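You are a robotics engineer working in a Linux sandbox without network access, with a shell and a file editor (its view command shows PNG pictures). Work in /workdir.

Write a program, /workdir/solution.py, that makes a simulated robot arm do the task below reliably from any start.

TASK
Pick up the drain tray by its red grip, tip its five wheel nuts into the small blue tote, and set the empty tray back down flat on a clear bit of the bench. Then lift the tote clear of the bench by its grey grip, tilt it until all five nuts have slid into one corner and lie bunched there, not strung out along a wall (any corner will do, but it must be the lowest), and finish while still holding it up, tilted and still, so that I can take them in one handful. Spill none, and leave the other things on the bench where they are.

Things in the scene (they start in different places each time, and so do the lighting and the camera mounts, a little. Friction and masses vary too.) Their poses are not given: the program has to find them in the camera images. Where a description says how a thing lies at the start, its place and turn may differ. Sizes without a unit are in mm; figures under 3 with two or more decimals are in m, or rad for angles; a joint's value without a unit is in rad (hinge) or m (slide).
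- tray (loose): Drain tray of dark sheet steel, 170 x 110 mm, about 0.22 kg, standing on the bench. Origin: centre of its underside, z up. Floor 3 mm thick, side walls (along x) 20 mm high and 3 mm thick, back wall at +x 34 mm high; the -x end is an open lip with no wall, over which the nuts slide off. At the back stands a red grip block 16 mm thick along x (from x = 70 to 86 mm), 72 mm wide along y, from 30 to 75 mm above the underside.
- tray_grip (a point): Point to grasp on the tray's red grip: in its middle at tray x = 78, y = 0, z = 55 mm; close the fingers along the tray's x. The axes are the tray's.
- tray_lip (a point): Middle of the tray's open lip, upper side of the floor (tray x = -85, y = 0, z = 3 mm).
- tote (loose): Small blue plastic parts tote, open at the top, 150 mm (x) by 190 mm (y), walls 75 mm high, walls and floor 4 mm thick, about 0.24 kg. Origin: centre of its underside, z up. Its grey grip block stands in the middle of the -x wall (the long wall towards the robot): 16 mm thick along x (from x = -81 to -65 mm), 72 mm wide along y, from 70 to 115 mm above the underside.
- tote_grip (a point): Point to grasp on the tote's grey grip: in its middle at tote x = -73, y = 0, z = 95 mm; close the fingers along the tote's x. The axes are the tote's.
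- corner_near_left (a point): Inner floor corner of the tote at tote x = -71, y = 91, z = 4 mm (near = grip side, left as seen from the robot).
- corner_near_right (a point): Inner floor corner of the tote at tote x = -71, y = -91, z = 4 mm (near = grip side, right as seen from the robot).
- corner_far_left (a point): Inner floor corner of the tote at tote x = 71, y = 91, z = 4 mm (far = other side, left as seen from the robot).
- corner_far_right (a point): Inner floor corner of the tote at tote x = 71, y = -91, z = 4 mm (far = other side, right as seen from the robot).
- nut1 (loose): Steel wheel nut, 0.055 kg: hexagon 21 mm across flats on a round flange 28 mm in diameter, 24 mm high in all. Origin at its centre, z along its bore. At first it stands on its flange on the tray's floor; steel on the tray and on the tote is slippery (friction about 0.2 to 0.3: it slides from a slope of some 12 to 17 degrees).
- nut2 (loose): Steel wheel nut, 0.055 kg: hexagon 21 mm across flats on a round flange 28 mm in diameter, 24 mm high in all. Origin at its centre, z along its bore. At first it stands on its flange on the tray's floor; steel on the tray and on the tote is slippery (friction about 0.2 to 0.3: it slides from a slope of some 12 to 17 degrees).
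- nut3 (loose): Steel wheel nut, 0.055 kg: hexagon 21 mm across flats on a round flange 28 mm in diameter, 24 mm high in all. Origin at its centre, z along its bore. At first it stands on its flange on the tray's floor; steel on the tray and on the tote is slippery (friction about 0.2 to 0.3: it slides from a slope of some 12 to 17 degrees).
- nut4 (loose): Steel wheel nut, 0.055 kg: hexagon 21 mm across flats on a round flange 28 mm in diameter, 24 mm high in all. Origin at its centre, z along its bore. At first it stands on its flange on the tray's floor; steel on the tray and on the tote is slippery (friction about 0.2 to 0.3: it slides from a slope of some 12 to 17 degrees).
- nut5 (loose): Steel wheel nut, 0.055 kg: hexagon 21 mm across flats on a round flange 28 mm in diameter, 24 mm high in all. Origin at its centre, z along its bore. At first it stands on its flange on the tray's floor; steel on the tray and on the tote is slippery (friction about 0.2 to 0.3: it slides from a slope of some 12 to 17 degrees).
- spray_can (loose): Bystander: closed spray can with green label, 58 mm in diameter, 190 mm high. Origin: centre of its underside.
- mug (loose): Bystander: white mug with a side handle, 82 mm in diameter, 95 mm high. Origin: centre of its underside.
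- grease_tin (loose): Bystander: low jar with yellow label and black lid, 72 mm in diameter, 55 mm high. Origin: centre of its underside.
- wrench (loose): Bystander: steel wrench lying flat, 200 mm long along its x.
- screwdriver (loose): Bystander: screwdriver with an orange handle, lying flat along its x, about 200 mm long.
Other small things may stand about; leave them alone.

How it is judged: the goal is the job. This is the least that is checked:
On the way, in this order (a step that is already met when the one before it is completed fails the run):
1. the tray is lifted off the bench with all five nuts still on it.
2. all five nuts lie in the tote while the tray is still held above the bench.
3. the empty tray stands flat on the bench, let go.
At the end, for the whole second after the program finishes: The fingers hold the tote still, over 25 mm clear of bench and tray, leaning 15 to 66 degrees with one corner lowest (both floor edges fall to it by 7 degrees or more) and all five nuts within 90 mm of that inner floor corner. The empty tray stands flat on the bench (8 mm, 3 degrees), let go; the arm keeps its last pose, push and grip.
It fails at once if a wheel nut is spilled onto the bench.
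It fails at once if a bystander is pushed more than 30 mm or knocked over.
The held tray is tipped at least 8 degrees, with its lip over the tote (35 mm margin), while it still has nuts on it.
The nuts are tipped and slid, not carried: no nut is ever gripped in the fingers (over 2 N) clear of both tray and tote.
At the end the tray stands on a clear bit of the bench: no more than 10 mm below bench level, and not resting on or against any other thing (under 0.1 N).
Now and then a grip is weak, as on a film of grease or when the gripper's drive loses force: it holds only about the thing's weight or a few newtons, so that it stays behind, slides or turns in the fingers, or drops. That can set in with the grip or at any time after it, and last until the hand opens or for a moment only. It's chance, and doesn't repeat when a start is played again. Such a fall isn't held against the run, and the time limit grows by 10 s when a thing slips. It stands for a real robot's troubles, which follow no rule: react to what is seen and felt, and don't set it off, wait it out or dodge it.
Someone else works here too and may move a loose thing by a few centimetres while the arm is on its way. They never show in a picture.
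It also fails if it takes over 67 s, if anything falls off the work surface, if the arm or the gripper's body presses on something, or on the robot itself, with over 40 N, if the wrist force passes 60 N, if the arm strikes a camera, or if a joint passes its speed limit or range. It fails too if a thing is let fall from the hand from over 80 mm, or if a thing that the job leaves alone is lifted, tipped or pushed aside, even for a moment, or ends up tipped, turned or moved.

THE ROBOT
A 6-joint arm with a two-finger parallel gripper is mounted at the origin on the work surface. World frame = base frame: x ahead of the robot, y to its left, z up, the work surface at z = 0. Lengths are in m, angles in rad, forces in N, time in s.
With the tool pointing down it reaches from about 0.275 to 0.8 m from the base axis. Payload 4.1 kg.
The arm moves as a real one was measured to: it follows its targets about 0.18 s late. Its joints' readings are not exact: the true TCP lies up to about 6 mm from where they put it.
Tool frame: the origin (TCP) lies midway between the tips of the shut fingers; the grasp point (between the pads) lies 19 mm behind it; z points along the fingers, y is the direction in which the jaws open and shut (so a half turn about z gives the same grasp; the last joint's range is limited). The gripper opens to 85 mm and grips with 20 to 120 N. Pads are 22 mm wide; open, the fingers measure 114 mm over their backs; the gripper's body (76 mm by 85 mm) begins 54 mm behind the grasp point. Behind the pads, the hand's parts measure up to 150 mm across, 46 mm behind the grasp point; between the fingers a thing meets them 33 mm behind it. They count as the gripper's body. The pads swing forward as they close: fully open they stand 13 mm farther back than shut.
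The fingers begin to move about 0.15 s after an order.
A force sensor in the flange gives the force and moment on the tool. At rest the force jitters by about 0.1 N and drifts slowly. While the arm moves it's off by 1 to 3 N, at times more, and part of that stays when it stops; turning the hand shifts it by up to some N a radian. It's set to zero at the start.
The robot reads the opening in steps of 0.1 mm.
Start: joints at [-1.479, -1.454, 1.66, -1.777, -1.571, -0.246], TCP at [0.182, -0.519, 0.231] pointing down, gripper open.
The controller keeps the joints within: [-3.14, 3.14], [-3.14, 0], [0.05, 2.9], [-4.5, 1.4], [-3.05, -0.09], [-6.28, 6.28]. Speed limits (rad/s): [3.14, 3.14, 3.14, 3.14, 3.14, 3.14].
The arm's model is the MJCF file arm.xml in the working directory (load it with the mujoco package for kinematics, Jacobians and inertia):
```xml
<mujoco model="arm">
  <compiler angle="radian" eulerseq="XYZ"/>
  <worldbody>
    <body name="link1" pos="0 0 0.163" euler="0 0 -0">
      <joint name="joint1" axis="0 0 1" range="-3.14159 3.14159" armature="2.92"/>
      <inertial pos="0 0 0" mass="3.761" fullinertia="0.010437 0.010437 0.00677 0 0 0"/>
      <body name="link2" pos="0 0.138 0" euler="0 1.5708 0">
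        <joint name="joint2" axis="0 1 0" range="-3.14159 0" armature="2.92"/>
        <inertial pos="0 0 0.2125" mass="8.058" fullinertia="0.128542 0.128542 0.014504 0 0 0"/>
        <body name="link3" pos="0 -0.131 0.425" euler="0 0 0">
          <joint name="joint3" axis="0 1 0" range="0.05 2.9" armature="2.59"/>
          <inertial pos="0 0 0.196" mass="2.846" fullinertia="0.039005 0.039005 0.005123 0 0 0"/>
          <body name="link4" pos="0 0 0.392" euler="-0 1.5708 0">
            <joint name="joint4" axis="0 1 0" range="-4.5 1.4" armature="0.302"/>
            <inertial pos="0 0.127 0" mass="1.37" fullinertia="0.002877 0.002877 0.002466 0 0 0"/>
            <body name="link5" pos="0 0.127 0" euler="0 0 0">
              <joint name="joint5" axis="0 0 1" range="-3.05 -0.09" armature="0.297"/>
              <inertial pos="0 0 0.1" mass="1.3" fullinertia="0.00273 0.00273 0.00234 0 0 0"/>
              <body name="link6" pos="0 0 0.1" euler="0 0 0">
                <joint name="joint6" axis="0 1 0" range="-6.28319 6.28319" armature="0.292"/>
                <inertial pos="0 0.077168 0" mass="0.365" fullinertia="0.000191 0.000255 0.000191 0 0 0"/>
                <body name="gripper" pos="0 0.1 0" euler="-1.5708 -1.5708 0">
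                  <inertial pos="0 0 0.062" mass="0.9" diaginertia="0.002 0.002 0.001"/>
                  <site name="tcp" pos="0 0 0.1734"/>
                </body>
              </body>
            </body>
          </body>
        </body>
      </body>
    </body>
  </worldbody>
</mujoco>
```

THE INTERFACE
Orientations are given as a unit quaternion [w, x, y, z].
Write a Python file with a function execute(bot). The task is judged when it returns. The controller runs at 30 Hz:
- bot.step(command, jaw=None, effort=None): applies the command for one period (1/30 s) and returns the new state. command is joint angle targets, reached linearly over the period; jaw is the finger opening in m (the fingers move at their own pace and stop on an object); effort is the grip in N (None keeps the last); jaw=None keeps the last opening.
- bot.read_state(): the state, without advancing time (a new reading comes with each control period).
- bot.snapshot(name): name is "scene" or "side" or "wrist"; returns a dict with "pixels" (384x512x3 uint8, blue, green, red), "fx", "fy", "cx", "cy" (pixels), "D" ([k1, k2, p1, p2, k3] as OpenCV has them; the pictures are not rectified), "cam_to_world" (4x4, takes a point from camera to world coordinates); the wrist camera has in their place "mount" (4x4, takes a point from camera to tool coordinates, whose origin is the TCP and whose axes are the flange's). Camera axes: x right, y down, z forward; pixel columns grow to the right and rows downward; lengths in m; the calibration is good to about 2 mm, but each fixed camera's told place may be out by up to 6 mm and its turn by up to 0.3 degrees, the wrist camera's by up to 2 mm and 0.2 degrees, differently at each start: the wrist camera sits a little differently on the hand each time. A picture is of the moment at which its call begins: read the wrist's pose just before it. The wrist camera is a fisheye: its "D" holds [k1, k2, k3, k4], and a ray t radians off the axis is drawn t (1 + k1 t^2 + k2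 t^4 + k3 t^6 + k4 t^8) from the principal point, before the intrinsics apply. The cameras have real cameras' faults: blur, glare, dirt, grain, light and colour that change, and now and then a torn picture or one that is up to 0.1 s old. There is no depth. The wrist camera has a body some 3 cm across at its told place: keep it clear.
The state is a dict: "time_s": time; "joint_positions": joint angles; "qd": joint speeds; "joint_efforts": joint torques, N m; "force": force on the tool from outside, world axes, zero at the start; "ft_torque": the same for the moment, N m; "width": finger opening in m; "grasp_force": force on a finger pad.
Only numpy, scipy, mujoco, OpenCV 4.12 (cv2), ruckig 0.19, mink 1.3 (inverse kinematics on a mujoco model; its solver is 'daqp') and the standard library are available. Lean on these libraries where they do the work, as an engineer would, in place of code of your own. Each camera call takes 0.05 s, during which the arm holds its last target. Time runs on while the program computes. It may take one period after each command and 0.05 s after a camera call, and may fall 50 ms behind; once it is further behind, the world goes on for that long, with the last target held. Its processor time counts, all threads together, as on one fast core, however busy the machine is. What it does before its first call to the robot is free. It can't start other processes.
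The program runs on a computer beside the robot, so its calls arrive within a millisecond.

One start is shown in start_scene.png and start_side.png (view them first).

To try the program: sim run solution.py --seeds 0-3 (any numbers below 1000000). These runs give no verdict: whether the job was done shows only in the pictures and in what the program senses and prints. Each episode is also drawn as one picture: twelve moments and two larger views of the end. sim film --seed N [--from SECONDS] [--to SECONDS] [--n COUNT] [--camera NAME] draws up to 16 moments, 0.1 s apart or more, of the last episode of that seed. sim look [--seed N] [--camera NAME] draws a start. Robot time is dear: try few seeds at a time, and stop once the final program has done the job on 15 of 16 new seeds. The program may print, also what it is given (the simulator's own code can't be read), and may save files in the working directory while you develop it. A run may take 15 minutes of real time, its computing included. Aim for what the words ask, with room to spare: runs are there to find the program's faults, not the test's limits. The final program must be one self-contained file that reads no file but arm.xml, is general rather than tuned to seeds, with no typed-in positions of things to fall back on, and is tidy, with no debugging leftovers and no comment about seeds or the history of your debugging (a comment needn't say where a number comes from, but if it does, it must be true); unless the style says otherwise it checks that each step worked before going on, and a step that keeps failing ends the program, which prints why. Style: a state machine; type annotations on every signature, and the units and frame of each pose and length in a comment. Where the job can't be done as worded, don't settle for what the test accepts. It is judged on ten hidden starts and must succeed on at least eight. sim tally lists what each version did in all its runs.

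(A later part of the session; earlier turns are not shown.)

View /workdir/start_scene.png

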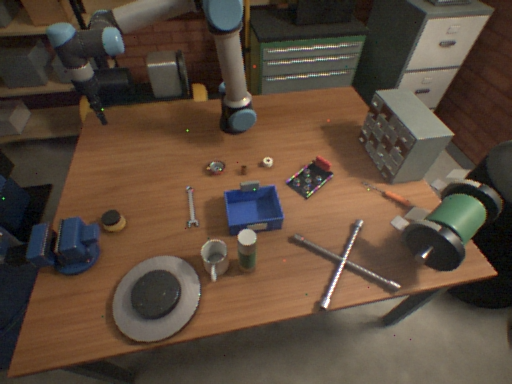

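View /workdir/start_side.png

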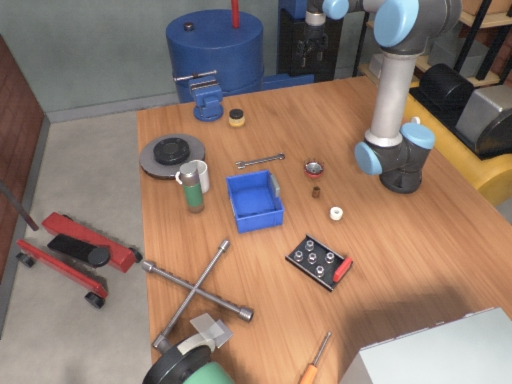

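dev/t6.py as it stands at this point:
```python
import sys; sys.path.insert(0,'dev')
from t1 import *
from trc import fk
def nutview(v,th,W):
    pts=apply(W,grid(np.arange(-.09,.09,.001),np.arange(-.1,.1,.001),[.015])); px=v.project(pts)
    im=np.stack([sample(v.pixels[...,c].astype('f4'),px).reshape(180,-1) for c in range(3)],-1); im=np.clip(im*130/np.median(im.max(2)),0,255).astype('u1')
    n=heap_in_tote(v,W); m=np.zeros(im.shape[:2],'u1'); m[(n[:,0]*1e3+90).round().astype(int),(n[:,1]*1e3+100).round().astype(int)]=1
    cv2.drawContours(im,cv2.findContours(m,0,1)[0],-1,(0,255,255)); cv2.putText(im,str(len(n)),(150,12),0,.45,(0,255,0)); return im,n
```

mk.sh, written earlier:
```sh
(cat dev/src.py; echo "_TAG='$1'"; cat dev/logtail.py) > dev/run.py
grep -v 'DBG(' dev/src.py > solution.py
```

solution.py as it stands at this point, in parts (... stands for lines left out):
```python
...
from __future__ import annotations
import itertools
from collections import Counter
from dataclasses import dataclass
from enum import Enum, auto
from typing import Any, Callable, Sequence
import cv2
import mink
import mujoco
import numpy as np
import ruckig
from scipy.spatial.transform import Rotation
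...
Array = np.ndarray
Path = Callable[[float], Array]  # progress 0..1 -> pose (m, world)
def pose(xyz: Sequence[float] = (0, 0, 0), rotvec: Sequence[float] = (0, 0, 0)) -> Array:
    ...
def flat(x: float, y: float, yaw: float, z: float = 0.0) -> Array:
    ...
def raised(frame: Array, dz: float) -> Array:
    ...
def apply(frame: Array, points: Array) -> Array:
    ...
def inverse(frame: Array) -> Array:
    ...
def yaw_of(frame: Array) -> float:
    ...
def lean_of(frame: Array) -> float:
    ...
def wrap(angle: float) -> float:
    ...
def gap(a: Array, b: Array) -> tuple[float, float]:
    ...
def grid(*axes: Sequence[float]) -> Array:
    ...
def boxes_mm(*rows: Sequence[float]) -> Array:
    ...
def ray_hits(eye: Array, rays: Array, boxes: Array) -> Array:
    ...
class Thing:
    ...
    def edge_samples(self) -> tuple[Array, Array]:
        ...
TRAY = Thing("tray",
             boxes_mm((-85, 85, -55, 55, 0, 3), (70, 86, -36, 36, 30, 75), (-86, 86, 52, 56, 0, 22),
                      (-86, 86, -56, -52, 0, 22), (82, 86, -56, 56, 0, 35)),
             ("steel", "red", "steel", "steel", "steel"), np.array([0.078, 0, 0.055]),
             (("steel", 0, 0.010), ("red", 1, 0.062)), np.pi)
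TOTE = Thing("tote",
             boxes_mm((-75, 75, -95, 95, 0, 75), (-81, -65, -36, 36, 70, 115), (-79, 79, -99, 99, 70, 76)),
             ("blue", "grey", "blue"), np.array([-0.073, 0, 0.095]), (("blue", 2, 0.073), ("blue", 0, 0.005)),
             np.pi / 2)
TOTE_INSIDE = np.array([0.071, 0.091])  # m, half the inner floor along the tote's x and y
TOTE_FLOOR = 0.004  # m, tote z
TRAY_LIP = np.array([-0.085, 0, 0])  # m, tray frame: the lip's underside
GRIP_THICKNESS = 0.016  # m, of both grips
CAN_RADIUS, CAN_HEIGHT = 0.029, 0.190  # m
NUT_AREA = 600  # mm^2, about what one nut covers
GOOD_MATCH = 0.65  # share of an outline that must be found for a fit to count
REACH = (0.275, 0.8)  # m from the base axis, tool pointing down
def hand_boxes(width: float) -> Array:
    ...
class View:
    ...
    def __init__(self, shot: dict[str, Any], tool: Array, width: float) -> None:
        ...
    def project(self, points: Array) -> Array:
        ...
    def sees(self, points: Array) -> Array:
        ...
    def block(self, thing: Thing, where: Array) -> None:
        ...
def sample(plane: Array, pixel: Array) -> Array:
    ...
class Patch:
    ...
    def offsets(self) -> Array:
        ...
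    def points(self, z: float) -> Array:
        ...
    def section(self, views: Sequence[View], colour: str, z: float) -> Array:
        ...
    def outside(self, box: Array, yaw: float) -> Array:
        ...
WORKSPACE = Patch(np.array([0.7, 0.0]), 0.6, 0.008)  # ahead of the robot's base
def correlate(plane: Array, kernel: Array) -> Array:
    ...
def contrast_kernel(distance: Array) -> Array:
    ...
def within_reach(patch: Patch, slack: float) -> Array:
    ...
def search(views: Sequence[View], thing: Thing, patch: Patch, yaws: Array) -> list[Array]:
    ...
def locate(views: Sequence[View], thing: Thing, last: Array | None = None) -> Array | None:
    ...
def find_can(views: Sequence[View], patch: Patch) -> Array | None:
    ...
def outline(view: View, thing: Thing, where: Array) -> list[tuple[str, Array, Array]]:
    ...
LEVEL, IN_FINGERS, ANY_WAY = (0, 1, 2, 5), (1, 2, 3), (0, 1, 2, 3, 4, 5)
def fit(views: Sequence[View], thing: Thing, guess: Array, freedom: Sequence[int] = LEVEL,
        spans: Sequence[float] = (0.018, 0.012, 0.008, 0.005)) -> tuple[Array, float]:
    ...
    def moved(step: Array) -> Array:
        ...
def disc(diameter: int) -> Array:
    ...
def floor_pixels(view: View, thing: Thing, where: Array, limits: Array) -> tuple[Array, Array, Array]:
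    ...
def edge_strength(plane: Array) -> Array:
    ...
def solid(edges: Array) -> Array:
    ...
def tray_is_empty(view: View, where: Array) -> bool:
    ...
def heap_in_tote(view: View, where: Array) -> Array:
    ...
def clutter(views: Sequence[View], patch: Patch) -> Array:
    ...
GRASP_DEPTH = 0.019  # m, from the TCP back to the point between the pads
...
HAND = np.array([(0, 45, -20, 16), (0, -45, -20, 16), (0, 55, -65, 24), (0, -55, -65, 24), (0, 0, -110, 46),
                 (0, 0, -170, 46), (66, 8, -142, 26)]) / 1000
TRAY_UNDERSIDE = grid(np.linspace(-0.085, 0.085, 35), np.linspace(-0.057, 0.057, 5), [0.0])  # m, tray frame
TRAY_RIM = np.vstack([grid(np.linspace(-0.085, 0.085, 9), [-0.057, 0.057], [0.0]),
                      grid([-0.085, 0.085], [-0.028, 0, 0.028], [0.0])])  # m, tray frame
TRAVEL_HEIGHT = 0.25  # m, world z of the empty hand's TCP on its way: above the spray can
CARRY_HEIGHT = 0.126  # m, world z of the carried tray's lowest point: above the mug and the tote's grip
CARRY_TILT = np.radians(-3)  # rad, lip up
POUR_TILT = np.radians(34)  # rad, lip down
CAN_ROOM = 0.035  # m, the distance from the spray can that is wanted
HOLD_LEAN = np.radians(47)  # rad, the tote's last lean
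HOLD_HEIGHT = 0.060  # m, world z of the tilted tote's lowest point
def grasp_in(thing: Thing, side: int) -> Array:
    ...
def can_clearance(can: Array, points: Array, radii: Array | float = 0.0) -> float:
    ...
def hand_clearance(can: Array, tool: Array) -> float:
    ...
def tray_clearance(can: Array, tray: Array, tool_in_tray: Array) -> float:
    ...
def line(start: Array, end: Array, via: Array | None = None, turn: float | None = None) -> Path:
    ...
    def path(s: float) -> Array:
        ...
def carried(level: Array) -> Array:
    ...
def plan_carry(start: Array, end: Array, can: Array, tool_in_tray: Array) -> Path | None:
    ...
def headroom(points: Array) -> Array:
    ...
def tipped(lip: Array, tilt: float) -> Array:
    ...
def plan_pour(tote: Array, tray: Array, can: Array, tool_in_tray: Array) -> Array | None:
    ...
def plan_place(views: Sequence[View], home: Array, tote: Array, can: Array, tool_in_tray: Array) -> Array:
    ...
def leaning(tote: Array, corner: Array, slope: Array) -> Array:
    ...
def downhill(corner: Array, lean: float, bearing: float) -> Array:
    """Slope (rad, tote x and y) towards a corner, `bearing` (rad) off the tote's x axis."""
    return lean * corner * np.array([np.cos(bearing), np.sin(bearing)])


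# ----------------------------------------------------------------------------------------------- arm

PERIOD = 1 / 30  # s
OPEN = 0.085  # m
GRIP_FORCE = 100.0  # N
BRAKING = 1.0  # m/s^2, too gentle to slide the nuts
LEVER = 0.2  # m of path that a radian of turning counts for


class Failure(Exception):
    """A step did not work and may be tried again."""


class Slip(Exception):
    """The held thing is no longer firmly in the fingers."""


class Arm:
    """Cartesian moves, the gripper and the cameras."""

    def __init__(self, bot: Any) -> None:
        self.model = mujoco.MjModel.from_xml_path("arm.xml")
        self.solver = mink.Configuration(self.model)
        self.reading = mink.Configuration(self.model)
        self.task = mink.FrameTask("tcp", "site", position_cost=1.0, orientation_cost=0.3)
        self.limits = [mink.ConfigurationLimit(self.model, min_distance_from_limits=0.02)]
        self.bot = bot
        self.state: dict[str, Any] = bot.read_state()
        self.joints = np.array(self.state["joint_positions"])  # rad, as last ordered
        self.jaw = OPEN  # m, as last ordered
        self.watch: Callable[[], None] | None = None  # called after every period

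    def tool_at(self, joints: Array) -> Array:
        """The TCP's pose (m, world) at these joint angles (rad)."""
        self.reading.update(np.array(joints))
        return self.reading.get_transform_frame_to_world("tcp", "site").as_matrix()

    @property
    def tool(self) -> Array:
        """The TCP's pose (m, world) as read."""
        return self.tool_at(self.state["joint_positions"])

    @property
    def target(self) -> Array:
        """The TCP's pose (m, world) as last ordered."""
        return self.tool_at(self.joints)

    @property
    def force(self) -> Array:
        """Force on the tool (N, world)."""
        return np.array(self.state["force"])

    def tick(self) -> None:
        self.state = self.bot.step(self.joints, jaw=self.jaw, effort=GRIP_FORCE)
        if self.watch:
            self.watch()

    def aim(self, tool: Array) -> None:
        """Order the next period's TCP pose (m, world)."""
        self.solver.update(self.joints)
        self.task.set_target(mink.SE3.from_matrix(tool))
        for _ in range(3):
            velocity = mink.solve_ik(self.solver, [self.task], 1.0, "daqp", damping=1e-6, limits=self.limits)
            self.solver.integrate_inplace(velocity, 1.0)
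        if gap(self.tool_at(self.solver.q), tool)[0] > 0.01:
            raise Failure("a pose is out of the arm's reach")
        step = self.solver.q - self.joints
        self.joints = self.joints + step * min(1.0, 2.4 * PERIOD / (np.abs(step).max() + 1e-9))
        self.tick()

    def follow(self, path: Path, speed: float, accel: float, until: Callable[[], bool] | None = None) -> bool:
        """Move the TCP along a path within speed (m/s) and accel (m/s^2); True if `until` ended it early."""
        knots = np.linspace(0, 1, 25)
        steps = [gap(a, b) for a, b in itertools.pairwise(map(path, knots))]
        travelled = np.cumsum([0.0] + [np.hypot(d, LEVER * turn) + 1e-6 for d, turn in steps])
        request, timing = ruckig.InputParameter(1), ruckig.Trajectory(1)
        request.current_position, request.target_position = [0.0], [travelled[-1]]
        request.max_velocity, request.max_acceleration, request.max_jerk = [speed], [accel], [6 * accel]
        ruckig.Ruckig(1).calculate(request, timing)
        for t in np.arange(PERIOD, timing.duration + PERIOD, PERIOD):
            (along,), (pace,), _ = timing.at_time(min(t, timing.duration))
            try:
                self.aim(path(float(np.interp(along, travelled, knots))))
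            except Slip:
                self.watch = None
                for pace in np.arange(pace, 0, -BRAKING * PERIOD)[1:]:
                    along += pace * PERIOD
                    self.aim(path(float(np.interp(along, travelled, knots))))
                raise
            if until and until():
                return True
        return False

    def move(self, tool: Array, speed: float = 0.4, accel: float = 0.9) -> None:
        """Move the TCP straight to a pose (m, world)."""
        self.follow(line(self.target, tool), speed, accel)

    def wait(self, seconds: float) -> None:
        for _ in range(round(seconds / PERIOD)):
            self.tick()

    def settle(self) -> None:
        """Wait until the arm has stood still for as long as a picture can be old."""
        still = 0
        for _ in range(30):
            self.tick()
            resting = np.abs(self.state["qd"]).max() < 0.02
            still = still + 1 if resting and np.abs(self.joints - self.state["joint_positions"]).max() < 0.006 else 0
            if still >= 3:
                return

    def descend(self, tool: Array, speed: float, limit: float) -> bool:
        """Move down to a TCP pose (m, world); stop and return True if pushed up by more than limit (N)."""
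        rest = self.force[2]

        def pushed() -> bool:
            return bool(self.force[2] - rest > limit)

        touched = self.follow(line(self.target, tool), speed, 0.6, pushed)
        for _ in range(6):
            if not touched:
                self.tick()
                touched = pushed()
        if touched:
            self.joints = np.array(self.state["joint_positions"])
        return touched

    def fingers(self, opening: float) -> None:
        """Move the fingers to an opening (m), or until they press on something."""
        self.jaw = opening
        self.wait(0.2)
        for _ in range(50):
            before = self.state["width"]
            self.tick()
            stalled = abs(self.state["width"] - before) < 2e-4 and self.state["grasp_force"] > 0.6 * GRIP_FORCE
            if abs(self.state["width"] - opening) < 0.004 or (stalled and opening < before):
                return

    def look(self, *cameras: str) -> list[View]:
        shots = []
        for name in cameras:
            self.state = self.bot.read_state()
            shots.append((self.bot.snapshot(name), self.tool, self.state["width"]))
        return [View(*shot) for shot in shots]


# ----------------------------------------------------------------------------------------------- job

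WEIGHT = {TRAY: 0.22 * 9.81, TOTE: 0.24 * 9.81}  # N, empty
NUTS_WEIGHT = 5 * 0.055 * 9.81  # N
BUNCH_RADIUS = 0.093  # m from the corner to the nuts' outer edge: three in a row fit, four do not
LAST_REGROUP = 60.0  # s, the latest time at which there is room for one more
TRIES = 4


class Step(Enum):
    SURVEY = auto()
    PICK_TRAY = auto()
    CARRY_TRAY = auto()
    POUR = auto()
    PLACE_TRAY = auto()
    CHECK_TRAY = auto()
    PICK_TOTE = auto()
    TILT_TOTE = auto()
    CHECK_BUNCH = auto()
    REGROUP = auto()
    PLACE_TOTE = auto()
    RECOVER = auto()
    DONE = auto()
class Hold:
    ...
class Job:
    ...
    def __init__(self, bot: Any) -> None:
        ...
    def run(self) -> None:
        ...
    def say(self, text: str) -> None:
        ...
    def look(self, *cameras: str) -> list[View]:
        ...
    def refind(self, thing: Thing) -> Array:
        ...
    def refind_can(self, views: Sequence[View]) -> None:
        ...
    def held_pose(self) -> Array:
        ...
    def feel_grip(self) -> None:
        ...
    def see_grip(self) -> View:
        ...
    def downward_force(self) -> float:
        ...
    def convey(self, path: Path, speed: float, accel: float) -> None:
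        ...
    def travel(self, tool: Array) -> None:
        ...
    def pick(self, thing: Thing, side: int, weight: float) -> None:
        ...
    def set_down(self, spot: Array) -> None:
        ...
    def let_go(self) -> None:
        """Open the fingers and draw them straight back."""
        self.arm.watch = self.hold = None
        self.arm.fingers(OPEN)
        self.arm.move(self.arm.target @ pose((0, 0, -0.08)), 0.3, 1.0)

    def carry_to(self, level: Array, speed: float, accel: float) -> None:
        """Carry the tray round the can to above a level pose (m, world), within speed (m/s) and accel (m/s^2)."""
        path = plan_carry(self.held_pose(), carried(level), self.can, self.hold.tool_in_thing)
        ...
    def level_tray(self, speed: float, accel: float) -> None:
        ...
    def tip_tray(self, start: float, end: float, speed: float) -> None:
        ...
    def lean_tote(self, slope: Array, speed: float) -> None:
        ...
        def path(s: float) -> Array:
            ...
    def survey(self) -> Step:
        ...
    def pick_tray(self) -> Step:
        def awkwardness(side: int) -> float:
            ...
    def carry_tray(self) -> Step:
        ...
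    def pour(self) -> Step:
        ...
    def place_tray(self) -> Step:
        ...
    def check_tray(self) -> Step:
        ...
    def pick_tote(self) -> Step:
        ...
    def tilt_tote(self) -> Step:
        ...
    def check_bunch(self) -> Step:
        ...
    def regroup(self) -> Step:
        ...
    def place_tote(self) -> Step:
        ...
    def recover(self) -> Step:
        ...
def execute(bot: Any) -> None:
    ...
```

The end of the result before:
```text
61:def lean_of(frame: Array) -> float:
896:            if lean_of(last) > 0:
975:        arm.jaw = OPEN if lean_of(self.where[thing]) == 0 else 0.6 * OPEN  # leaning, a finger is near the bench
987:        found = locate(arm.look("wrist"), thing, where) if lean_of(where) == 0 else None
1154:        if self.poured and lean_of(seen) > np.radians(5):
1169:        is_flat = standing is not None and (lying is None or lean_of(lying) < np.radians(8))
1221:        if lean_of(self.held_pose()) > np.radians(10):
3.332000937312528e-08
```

```bash
cd /workdir; wc dev/src.py; grep -n "^def \|^class \|    def " dev/src.py | awk -F'[(:]' '{print $2}' | sort | uniq -d; grep -n "^def \|^class " dev/src.py | cut -c1-70
```

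```text
 1243  7641 61446 dev/src.py
    def __init__
    def look
29:def pose(xyz: Sequence[float] = (0, 0, 0), rotvec: Sequence[float] 
37:def flat(x: float, y: float, yaw: float, z: float = 0.0) -> Array:
42:def raised(frame: Array, dz: float) -> Array:
47:def apply(frame: Array, points: Array) -> Array:
52:def inverse(frame: Array) -> Array:
56:def yaw_of(frame: Array) -> float:
61:def lean_of(frame: Array) -> float:
66:def wrap(angle: float) -> float:
70:def gap(a: Array, b: Array) -> tuple[float, float]:
76:def grid(*axes: Sequence[float]) -> Array:
81:def boxes_mm(*rows: Sequence[float]) -> Array:
86:def ray_hits(eye: Array, rays: Array, boxes: Array) -> Array:
97:class Thing:
143:def hand_boxes(width: float) -> Array:
154:class View:
220:def sample(plane: Array, pixel: Array) -> Array:
229:class Patch:
266:def correlate(plane: Array, kernel: Array) -> Array:
270:def contrast_kernel(distance: Array) -> Array:
276:def within_reach(patch: Patch, slack: float) -> Array:
282:def search(views: Sequence[View], thing: Thing, patch: Patch, yaws
298:def find_can(views: Sequence[View], patch: Patch) -> Array | None:
308:def outline(view: View, thing: Thing, where: Array) -> list[tuple[
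343:def fit(views: Sequence[View], thing: Thing, guess: Array, freedom
389:def best_fit(views: Sequence[View], thing: Thing, guesses: Sequenc
400:def locate(views: Sequence[View], thing: Thing, last: Array | None
411:def locate_fallen_tray(views: Sequence[View], last: Array) -> Arra
434:def disc(diameter: int) -> Array:
438:def floor_pixels(view: View, thing: Thing, where: Array, limits: A
452:def edge_strength(plane: Array) -> Array:
456:def solid(edges: Array) -> Array:
462:def tray_is_empty(view: View, where: Array) -> bool:
470:def heap_in_tote(view: View, where: Array) -> Array:
485:def clutter(views: Sequence[View], patch: Patch) -> Array:
513:def grasp_in(thing: Thing, side: int) -> Array:
518:def can_clearance(can: Array, points: Array, radii: Array | float 
524:def hand_clearance(can: Array, tool: Array) -> float:
529:def tray_clearance(can: Array, tray: Array, tool_in_tray: Array) -
534:def line(start: Array, end: Array, via: Array | None = None, turn:
551:def carried(level: Array) -> Array:
557:def plan_carry(start: Array, end: Array, can: Array, tool_in_tray:
573:def headroom(points: Array) -> Array:
583:def tipped(lip: Array, tilt: float) -> Array:
590:def plan_pour(tote: Array, tray: Array, can: Array, tool_in_tray: 
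611:def plan_place(views: Sequence[View], home: Array, tote: Array, ca
634:def leaning(tote: Array, corner: Array, slope: Array) -> Array:
646:def downhill(corner: Array, lean: float, bearing: float) -> Array:
661:class Failure(Exception):
665:class Slip(Exception):
669:class Arm:
814:class Step(Enum):
832:class Hold:
842:class Job:
1242:def execute(bot: Any) -> None:
```

```bash
cd /workdir; python - <<'E'
s=open('dev/src.py').read()
def rep(a,b):
    global s
    assert s.count(a)>=1,a
    s=s.replace(a,b)
rep('''def wrap(''','''def is_level(frame: Array) -> bool:
    return lean_of(frame) < 1e-3


def wrap(''')
rep("if lean_of(last) > 0:","if not is_level(last):")
rep("lean_of(self.where[thing]) == 0","is_level(self.where[thing])")
rep("lean_of(where) == 0","is_level(where)")
rep('''        self.arm.watch = self.hold = None
        self.arm.jaw = OPEN
''','''        self.arm.watch = self.hold = None
        return Step.WITHDRAW

    def withdraw(self) -> Step:
        """Raise the empty hand away from a dropped thing."""
        self.arm.jaw = OPEN
''')
rep("Step.FIND_FALLEN_TRAY if thing is TRAY else","Step.FIND_FALLEN_TRAY if self.fallen else")
rep("    DONE = auto()","    WITHDRAW = auto()\n    DONE = auto()")
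rep("self.arm.fingers(max(self.arm.jaw, 0.6 * OPEN))","self.arm.fingers(max(self.arm.jaw, AJAR))")
rep("else 0.6 * OPEN  #","else AJAR  #")
rep("OPEN = 0.085  # m\n","OPEN, AJAR = 0.085, 0.052  # m, finger openings\n")
open('dev/src.py','w').write(s)
E
sh dev/mk.sh d; sim run dev/run.py --seeds 14,20-26 > out.txt; grep -v "see_grip\|drawn\|load\|touch" out.txt; grep see_grip out.txt | awk '{print $(NF-2),$(NF-1),$NF}' | sort -n | tail -8
```

```text
seed 14: ran (67.48 s, 0.37 s of it while the program computed)
  peaks (forces smoothed over 0.04 s; joint_speed as a share of its limit): {'wrist_N': 25.2, 'joint_speed': 0.55}
  printed:
    [ 9.2 s] CARRY_TRAY: the tray moved in the fingers: 23 mm, 2 deg
    [13.8 s]    tray (484.8,263.9,0.6|107.7,1.0) False
    [20.1 s] CARRY_TRAY: the tray moved in the fingers: 22 mm, 2 deg
    [24.7 s]    tray (485.2,263.0,0.6|107.6,0.9) False
    [30.9 s] CARRY_TRAY: the tray moved in the fingers: 21 mm, 2 deg
    [35.5 s]    tray (485.6,262.2,0.3|107.6,1.0) False
    [41.8 s]    tote (538.5,-5.2,0.0|21.2,0.0) lip (3.0,35.0,0.0|90.0,0.0) can [0.719 0.094] 0.155 0.067
    [43.8 s]    tote (536.7,-5.8,0.0|22.7,0.0) lip (3.0,35.0,0.0|90.0,0.0) can [0.719 0.099] 0.005 0.025
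    [50.3 s]    home (485.5,262.6,0.0|107.4,0.0) spot (485.5,262.6,0.0|107.4,0.0)
    [55.3 s]    tray (486.3,261.4,0.4|107.6,1.0) True
    [66.1 s]    creep 0.087 0.035
    [66.1 s] done: the nuts lie within 83 mm of the low corner
    log data/d_29409.pkl
seed 20: ran (48.45 s, 0.38 s of it while the program computed)
  peaks (forces smoothed over 0.04 s; joint_speed as a share of its limit): {'wrist_N': 6.11, 'joint_speed': 0.76}; upsets: ['tote was moved 26 mm at 11.8 s']
  printed:
    [ 9.4 s]    tote (586.5,-155.7,0.0|17.8,0.0) lip (3.0,35.0,0.0|90.0,0.0) can [0.684 0.072] 0.363 0.027
    [12.5 s]    tote (565.2,-139.7,0.0|17.7,0.0) lip (3.0,35.0,0.0|90.0,0.0) can [0.689 0.067] 0.026 0.003
    [20.9 s] POUR: nuts are still on the tray
    [29.6 s] POUR: nuts are still on the tray
    [38.4 s] POUR: nuts are still on the tray
    [47.1 s] POUR: nuts are still on the tray
    [47.1 s] giving up: POUR failed 4 times
    log data/d_29411.pkl
seed 21: ran (36.6 s, 0.38 s of it while the program computed)
  peaks (forces smoothed over 0.04 s; joint_speed as a share of its limit): {'wrist_N': 13.9, 'joint_speed': 0.53}
  printed:
    [ 9.4 s]    tote (600.5,-19.3,0.0|-8.3,0.0) lip (3.0,35.0,0.0|90.0,0.0) can [ 0.743 -0.048] 0.211 0.030
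    [11.6 s]    tote (601.1,-19.9,0.0|-8.2,0.0) lip (3.0,35.0,0.0|90.0,0.0) can [ 0.743 -0.043] 0.001 0.002
    [19.3 s]    home (504.7,275.6,0.0|83.4,0.0) spot (504.7,275.6,0.0|83.4,0.0)
    [24.4 s]    tray (504.2,274.9,1.2|83.6,0.5) True
    [35.2 s]    creep 0.087 0.023
    [35.2 s] done: the nuts lie within 88 mm of the low corner
    log data/d_29410.pkl
seed 22: ran (35.38 s, 0.38 s of it while the program computed)
  peaks (forces smoothed over 0.04 s; joint_speed as a share of its limit): {'wrist_N': 16.57, 'joint_speed': 0.76}
  printed:
    [ 9.3 s]    tote (494.5,-133.9,0.0|-2.5,0.0) lip (3.0,35.0,0.0|90.0,0.0) can [ 0.764 -0.035] 0.262 0.398
    [11.9 s]    tote (496.3,-134.0,0.0|-2.8,0.0) lip (3.0,35.0,0.0|90.0,0.0) can [ 0.764 -0.04 ] 0.002 0.005
    [17.9 s]    home (519.5,247.5,0.0|110.3,0.0) spot (519.5,247.5,0.0|110.3,0.0)
    [23.2 s]    tray (519.5,247.4,1.9|110.3,2.0) True
    [34.0 s]    creep 0.119 0.061
    [34.0 s] done: the nuts lie within 81 mm of the low corner
    log data/d_29413.pkl
seed 23: ran (43.85 s, 0.23 s of it while the program computed)
  peaks (forces smoothed over 0.04 s; joint_speed as a share of its limit): {'wrist_N': 15.1, 'joint_speed': 0.52}; upsets: ['tote was moved 27 mm at 1.8 s']
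  printed:
    [ 9.3 s] CARRY_TRAY: the tray moved in the fingers: 7 mm, 8 deg
    [14.2 s]    tray (527.7,320.8,3.2|78.0,0.7) False
    [20.4 s] CARRY_TRAY: the tray moved in the fingers: 8 mm, 9 deg
    [25.2 s]    tray (527.7,320.5,3.3|78.0,0.6) False
    [31.4 s] CARRY_TRAY: the tray moved in the fingers: 7 mm, 8 deg
    [36.3 s]    tray (527.6,320.3,3.4|78.0,0.4) False
    [42.5 s] CARRY_TRAY: the tray moved in the fingers: 7 mm, 8 deg
    [42.5 s] giving up: CARRY_TRAY failed 4 times
    log data/d_2870.pkl
seed 24: ran (38.01 s, 0.44 s of it while the program computed)
  peaks (forces smoothed over 0.04 s; joint_speed as a share of its limit): {'wrist_N': 12.26, 'joint_speed': 0.5}; upsets: ['tote was moved 35 mm at 12.2 s']
  printed:
    [ 9.4 s]    tote (487.1,-210.6,0.0|-21.0,0.0) lip (3.0,35.0,0.0|90.0,0.0) can [0.7   0.019] 0.416 0.484
    [12.8 s]    tote (458.3,-222.6,0.0|-22.4,0.0) lip (3.0,35.0,0.0|90.0,0.0) can [0.7   0.029] 0.029 0.025
    [19.6 s]    home (577.1,313.5,0.0|96.7,0.0) spot (577.1,313.5,0.0|96.7,0.0)
    [25.4 s]    tray (577.3,314.3,2.1|96.7,0.5) True
    [36.7 s]    creep 0.166 0.066
    [36.7 s] done: the nuts lie within 84 mm of the low corner
    log data/d_2932.pkl
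seed 25: ran (34.32 s, 0.35 s of it while the program computed)
  peaks (forces smoothed over 0.04 s; joint_speed as a share of its limit): {'wrist_N': 17.7, 'joint_speed': 0.49}
  printed:
    [ 9.2 s]    tote (549.9,-166.6,0.0|7.0,0.0) lip (3.0,35.0,0.0|90.0,0.0) can [0.708 0.016] 0.171 0.277
    [11.3 s]    tote (550.2,-167.0,0.0|7.4,0.0) lip (3.0,35.0,0.0|90.0,0.0) can [0.708 0.016] 0.001 0.007
    [17.2 s]    home (504.2,120.5,0.0|81.2,0.0) spot (504.2,120.5,0.0|81.2,0.0)
    [22.2 s]    tray (504.6,121.7,1.8|81.3,0.5) True
    [33.0 s]    creep 0.077 0.021
    [33.0 s] done: the nuts lie within 84 mm of the low corner
    log data/d_4204.pkl
seed 26: ran (43.06 s, 0.33 s of it while the program computed)
  peaks (forces smoothed over 0.04 s; joint_speed as a share of its limit): {'wrist_N': 17.09, 'joint_speed': 0.55}
  printed:
    [ 7.7 s] PICK_TRAY: the grip gave: 30 N at 15.7 mm
    [10.8 s]    tray (491.0,299.4,1.9|103.0,2.0) False
    [17.1 s]    tote (553.6,-63.6,0.0|0.6,0.0) lip (3.0,35.0,0.0|90.0,0.0) can [0.692 0.043] 0.252 0.222
    [19.5 s]    tote (553.4,-62.0,0.0|-0.2,0.0) lip (3.0,35.0,0.0|90.0,0.0) can [0.692 0.043] 0.002 0.014
    [25.5 s]    home (490.6,300.1,0.0|103.3,0.0) spot (514.6,320.1,0.0|103.3,0.0)
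    [30.7 s]    tray (515.1,320.2,2.4|103.2,0.6) True
    [41.7 s]    creep 0.095 0.030
    [41.7 s] done: the nuts lie within 80 mm of the low corner
    log data/d_7810.pkl
8 run
21.600 1.700 0.820
21.600 1.800 0.750
21.900 1.500 0.860
21.900 1.500 0.890
22.500 1.900 0.760
22.700 1.800 0.760
22.900 1.700 0.890
23.000 1.800 0.910
```

```bash
cd /workdir; cat > dev/t12.py <<'E'
import sys; sys.path.insert(0,'dev')
from t6 import *
ims=[]
for f,ts in (('d_29409',(6.7,9.1)),('d_2870',(6.7,9.2)),('d_29411',(17.3,20.8))):
    st,sh=pickle.load(open(f'data/{f}.pkl','rb')); W=[x for x in sh if x['name']=='wrist']; ref=inverse(grasp_in(TRAY,-1))
    for t in ts:
        x=min(W,key=lambda x:abs(x['st']['time_s']-t)); T=fk(x['st']['joint_positions']); v=View(x,T,x['st']['width']); A,m=fit([v],TRAY,T@ref,IN_FINGERS); print(f,x['st']['time_s'],s(grasp_in(TRAY,-1)@inverse(T)@A),m)
        ims.append(np.vstack([draw(v,[(TRAY,A)])[200:650,400:1024],cv2.resize(cv2.applyColorMap((v.colour['steel']*255).astype('u1'),cv2.COLORMAP_TURBO),None,fx=2,fy=2)[200:650,400:1024]]))
cv2.imwrite('m.png',np.vstack([np.hstack(ims[0::2]),np.hstack(ims[1::2])]))
for f,t,p in (('d_29411',11.8,(.586,-.156)),('d_2932',12.2,(.487,-.21)),('d_2870',1.8,None),('b_13152',26.7,(.546,-.005)),('b_13153',1.5,(.485,-.115))):
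    st,sh=pickle.load(open(f'data/{f}.pkl','rb'))
    if p is None: p=locate([View(x,np.eye(4),.08) for x in sh[:2]],TOTE)[:2,3]
    x=min(st,key=lambda x:abs(x['time_s']-t)); d=fk(x['joint_positions'])[:3,3]-[*p,0]; print(f,t,d.round(3),np.linalg.norm(d).round(3),np.linalg.norm(d[:2]).round(3))
E
python dev/t12.py
```

View /workdir/m.png

```text
d_29409 6.525 (-0.0,0.6,2.4|-0.0,1.5) 0.8679245283018868
d_29409 9.1583 (-0.0,-1.0,24.9|-0.0,3.3) 0.7592592592592593
d_2870 6.6667 (0.0,0.6,5.0|-0.0,2.7) 0.8867924528301887
d_2870 9.3 (0.0,0.2,5.1|-0.0,4.4) 0.6282051282051282
d_29411 17.55 (-0.0,0.4,-7.2|-0.0,3.1) 0.3855421686746988
d_29411 20.85 (-0.0,0.3,-8.2|0.0,2.7) 0.37349397590361444
d_29411 11.8 [-0.067  0.222  0.162] 0.283 0.232
d_2932 12.2 [0.075 0.2   0.162] 0.268 0.214
d_2870 1.8 [-0.141 -0.036  0.243] 0.283 0.145
b_13152 26.7 [-0.072  0.004  0.17 ] 0.185 0.073
b_13153 1.5 [-0.13  -0.079  0.24 ] 0.284 0.152
```

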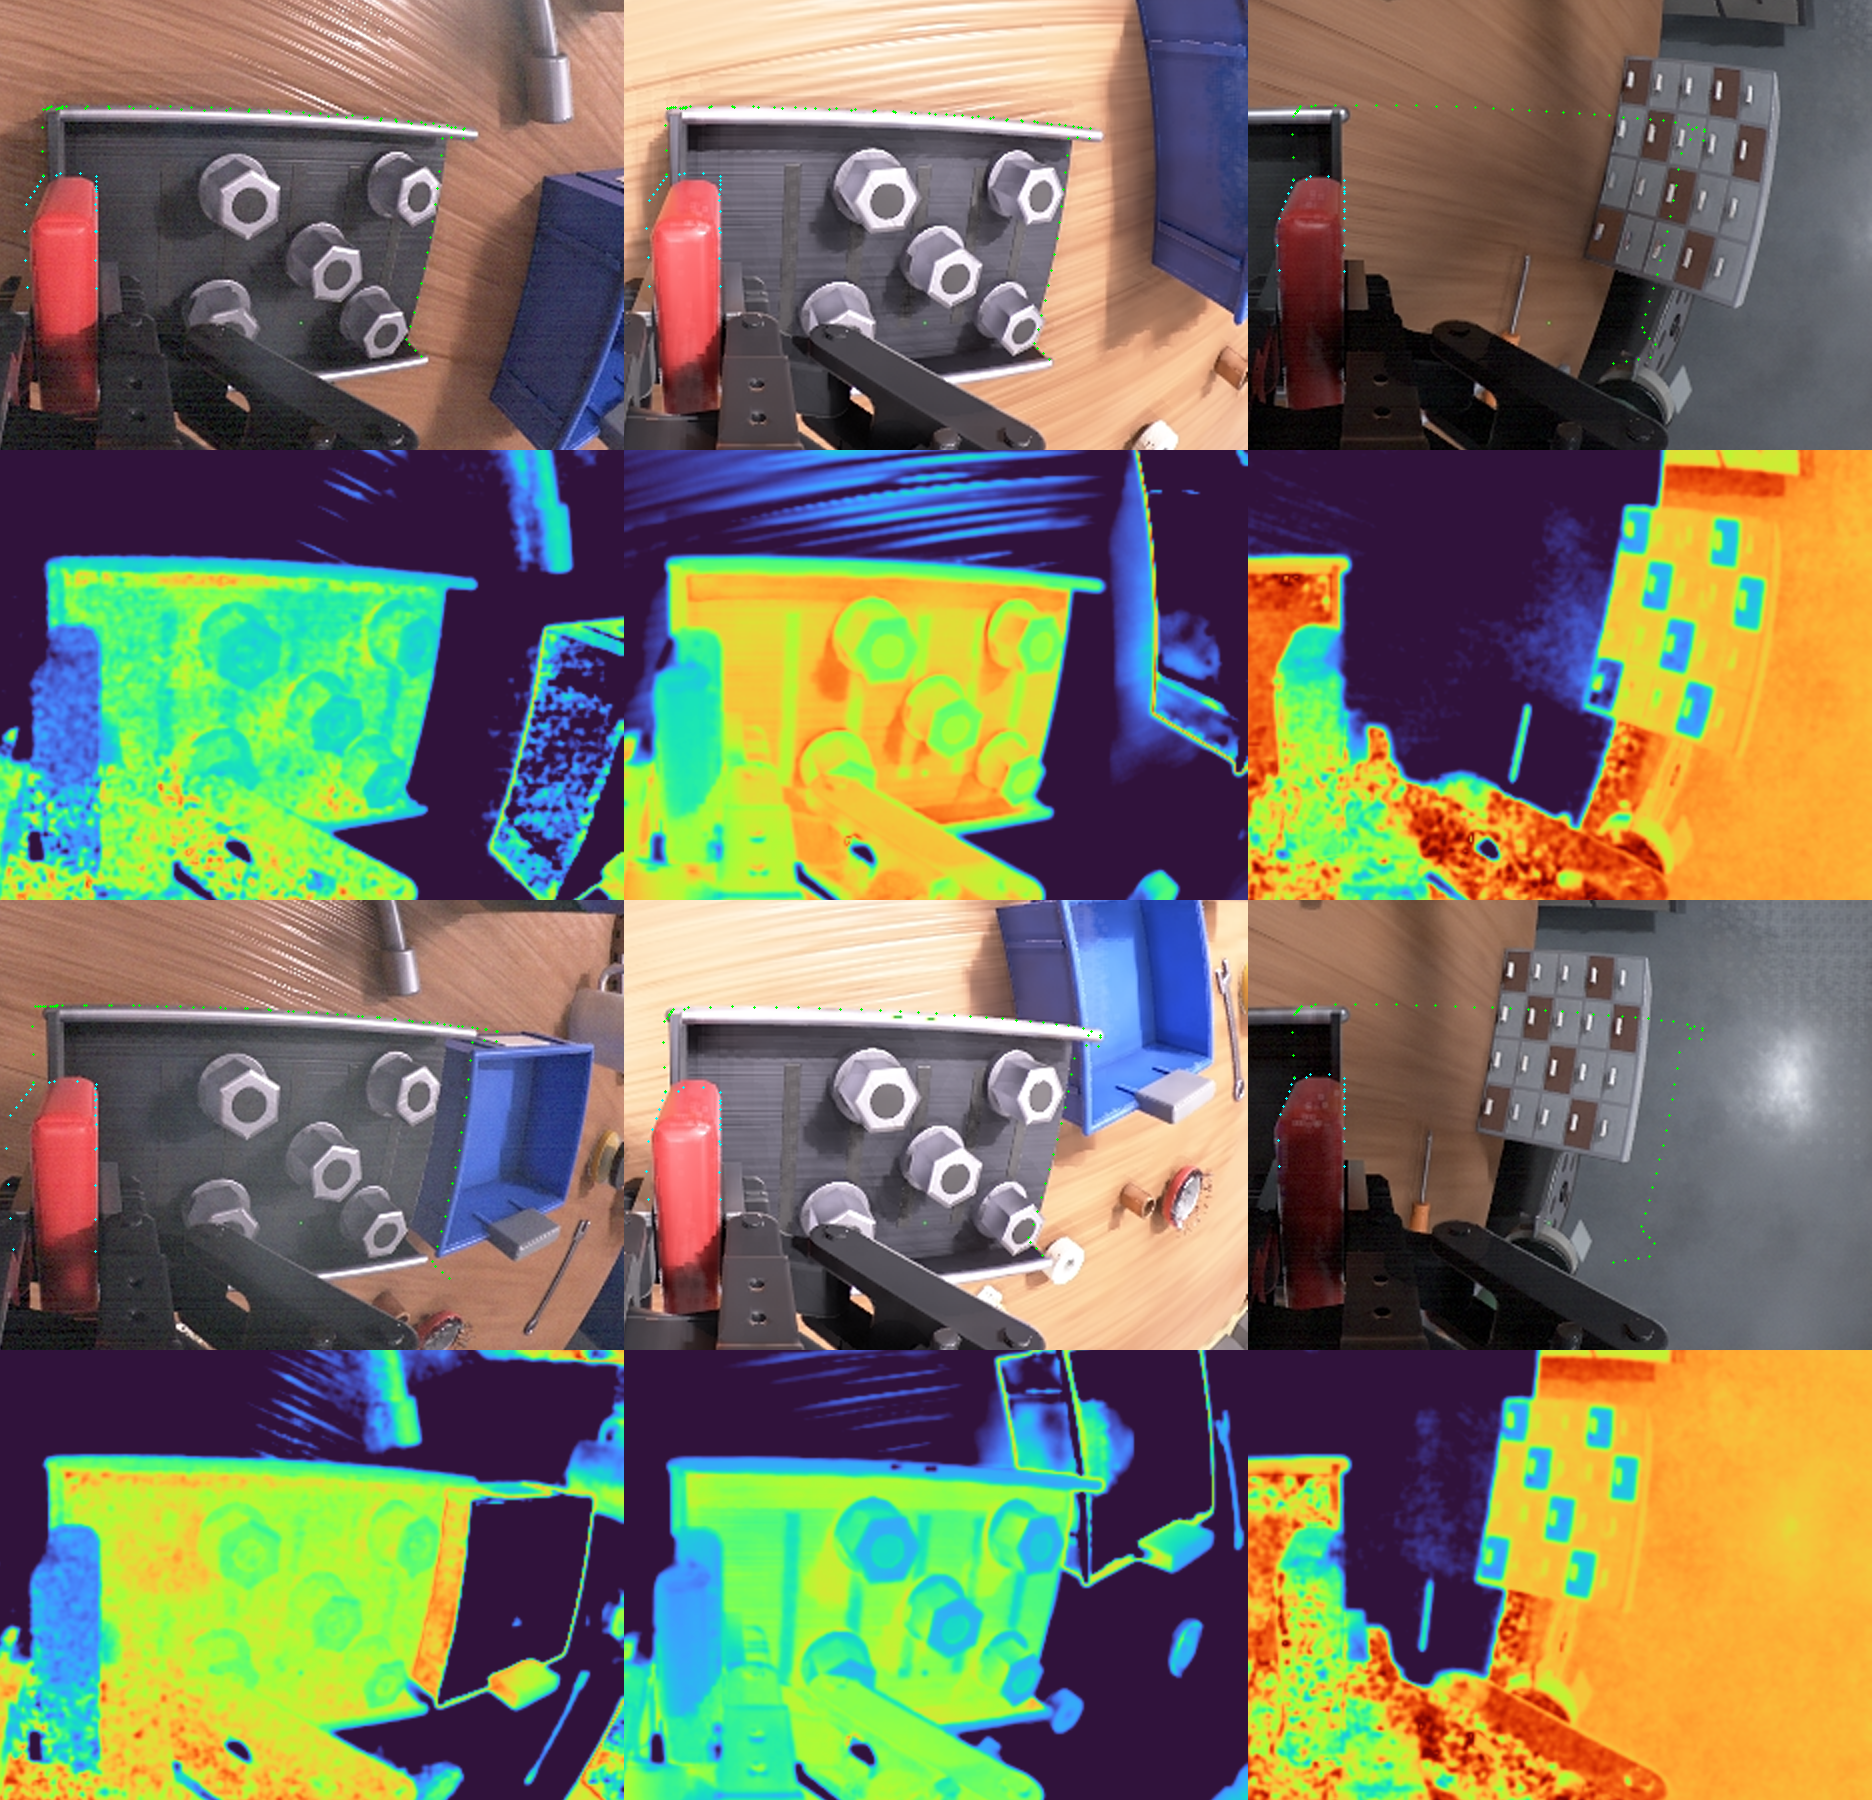

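```bash
cd /workdir; cat > dev/t13.py <<'E'
import sys; sys.path.insert(0,'dev')
from t6 import *
import src
GRIP=Thing('g',TRAY.boxes,('x','red','x','x','x'),TRAY.grip,(),0)
GRIP=Thing('g',TRAY.boxes[1:2],('red',),TRAY.grip,(),0)
def isred(v): return (v.colour['red'][200:260,215:250]>.4).mean()>.15
ims=[]
for f in sorted(glob.glob('data/[b-z]_*')):
    st,sh=pickle.load(open(f,'rb')); ref=None; o=[]; e=[]
    for x in sh:
        if x['name']!='wrist': continue
        if x['st']['width']>.02: ref=None; continue
        T=fk(x['st']['joint_positions']); v=View(x,T,x['st']['width'])
        if not isred(v): continue
        if ref is None:
            sd=max((-1,1),key=lambda sd:fit([v],TRAY,T@inverse(grasp_in(TRAY,sd)),IN_FINGERS)[1]); G=inverse(grasp_in(TRAY,sd))
            ref=inverse(T)@fit([v],GRIP,T@G,(1,2))[0]; continue
        A,m=fit([v],GRIP,T@ref,(1,2)); d=(inverse(T@ref)@A)[:3,3]*1e3; o.append(f'{d[1]:.1f}/{d[2]:.1f}/{m:.1f}')
        _,px,seen=floor_pixels(v,TRAY,T@G,np.array([(-72,62),(-44,44)])); light=cv2.medianBlur(sample(v.light,px),5); br=cv2.morphologyEx(light,cv2.MORPH_TOPHAT,disc(41))>.3
        M=solid(seen&br&(edge_strength(light)>.1)); e.append(int(M.sum()))
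        if 0<M.sum()<1800 and len(ims)<24:
            im=np.stack([sample(v.pixels[...,c].astype('f4'),px) for c in range(3)],-1); im=np.clip(im*90/np.median(im),0,255).astype('u1'); cv2.drawContours(im,cv2.findContours(M,0,1)[0],-1,(0,255,255)); ims.append(cv2.resize(im,None,fx=2.5,fy=2.5))
    print(f[5:-4],' '.join(o[:9]),e[:12])
while len(ims)%8: ims.append(ims[0]*0)
cv2.imwrite('m.png',np.vstack([np.hstack(ims[i:i+8]) for i in range(0,len(ims),8)]))
E
python dev/t13.py
```

View /workdir/m.png

```text
b_13152 -0.2/0.5/0.9 -0.2/4.5/0.8 -0.2/4.8/0.8 -0.1/1.4/0.9 -0.1/1.0/0.9 1.0/-5.1/0.9 -0.9/6.0/0.9 -0.8/5.8/0.9 [2899, 3119, 3142, 2899, 2898, 0, 0, 0]
b_13153 -0.1/-0.4/0.9 -0.0/-1.6/0.9 0.1/-2.2/0.9 0.0/-0.8/0.9 0.0/-0.5/0.9 1.0/-3.5/0.9 0.1/-0.3/0.9 0.1/-0.3/0.9 [3885, 3869, 3862, 3626, 3834, 158, 0, 0]
b_13154 -1.3/7.5/0.8 -1.4/7.9/0.8 -1.3/7.6/0.8 -1.6/9.7/0.8 -1.5/8.6/0.8 -2.3/3.4/0.9 -0.8/7.9/0.8 -1.2/7.1/0.8 [5302, 4314, 4310, 6084, 6099, 0, 89, 89]
b_13156 -0.2/4.9/0.8 2.9/-7.9/0.9 0.0/24.2/0.8 -2.3/12.7/0.9 -3.3/19.4/0.9 -3.0/13.7/1.0 -2.6/11.7/0.8 -2.6/12.2/0.8 [5633, 5647, 5873, 5117, 4906, 0, 0, 0]
c_22184 1.9/-12.8/0.3 2.3/-14.8/0.3 2.3/-15.1/0.3 2.8/-21.0/0.3 3.0/-21.4/0.3 -0.2/-8.8/0.5 -0.2/-8.9/0.6 3.0/-21.4/0.3 3.3/-22.7/0.3 [6155, 6089, 6399, 4495, 4530, 597, 0, 0, 0]
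c_22186  []
c_22187 0.6/-4.6/0.5 1.1/-7.6/0.4 0.8/-5.9/0.5 -1.8/8.8/0.5 -1.7/8.3/0.5 -1.3/5.5/0.8 -1.5/5.1/0.4 -1.4/5.1/0.4 [2118, 3076, 3003, 3497, 3469, 0, 0, 0]
c_22189 0.0/-0.5/0.9 0.2/-1.2/0.7 0.1/-1.3/0.8 0.1/-1.9/0.8 0.1/-1.9/0.8 1.8/-11.5/0.8 0.4/-2.8/0.8 0.3/-2.8/0.8 [3826, 3782, 3774, 3865, 3894, 0, 0, 0]
d_2870 0.2/1.5/0.9 0.3/1.5/0.8 0.3/1.6/0.8 0.3/0.9/0.8 0.4/0.7/0.8 -0.5/5.0/0.9 0.0/-0.1/0.9 0.1/-0.2/0.9 0.5/-2.3/0.9 [4044, 4304, 4570, 4574, 4624, 4895, 4635, 4686, 4513, 4712, 4984, 4868]
d_2932 1.0/-11.4/0.5 1.0/-13.8/0.5 0.9/-13.3/0.5 1.9/-17.7/0.6 1.9/-17.2/0.5 2.9/-18.8/0.3 1.9/-17.1/0.5 1.8/-16.9/0.5 [4174, 4024, 4008, 5411, 5405, 0, 0, 0]
d_29409 -0.2/-0.3/0.9 -0.1/-0.8/0.9 0.2/-0.2/0.9 0.9/-6.9/0.9 0.1/2.6/0.9 0.6/-3.6/0.9 0.8/-3.7/0.9 0.4/-2.5/0.9 0.9/-0.9/0.9 [2681, 1904, 1903, 2974, 3008, 2457, 1905, 1921, 3330, 2984, 2719, 1932]
d_29410 0.1/-1.3/0.9 0.0/-1.3/0.9 -0.0/-1.1/0.9 -0.0/-1.7/0.9 -0.0/-1.7/0.9 -0.0/-1.6/0.8 0.1/-2.7/0.8 0.2/-3.3/0.9 0.3/-3.4/0.9 [3885, 3959, 3960, 3916, 3927, 283, 260, 0, 0]
d_29411 -0.5/-4.2/0.6 -0.6/-3.7/0.5 -0.5/-3.4/0.5 -0.6/-5.3/0.8 -0.6/-5.4/0.9 -0.6/-8.2/0.9 0.1/-6.1/0.9 1.0/0.1/0.9 -0.4/-7.9/0.9 [5366, 5444, 5085, 5171, 5178, 0, 0, 0, 0, 0, 0, 0]
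d_29413 -0.2/-1.5/1.0 -0.0/-1.2/1.0 -0.3/-3.0/0.9 0.5/1.0/1.0 0.4/0.7/1.0 0.7/-0.4/0.9 0.4/0.1/0.9 0.5/1.2/1.0 [4228, 4149, 4052, 4024, 4538, 0, 0, 0]
d_4204 0.4/-3.5/0.8 0.6/-4.3/0.8 0.5/-4.9/0.8 0.8/-6.7/0.8 0.9/-6.6/0.8 -0.4/-0.4/0.8 1.2/-8.6/0.9 1.1/-8.1/0.8 [3080, 4067, 3970, 3626, 3773, 0, 0, 0]
d_7810 0.6/-7.2/0.9 0.3/-5.7/0.9 0.2/-2.6/0.9 0.2/-2.3/0.9 -0.1/-0.1/0.9 0.0/-1.1/0.9 -0.4/1.2/0.9 0.2/-2.1/0.9 -0.4/2.1/0.9 [1504, 1474, 1706, 2938, 2883, 912, 932, 0, 0, 0]
```

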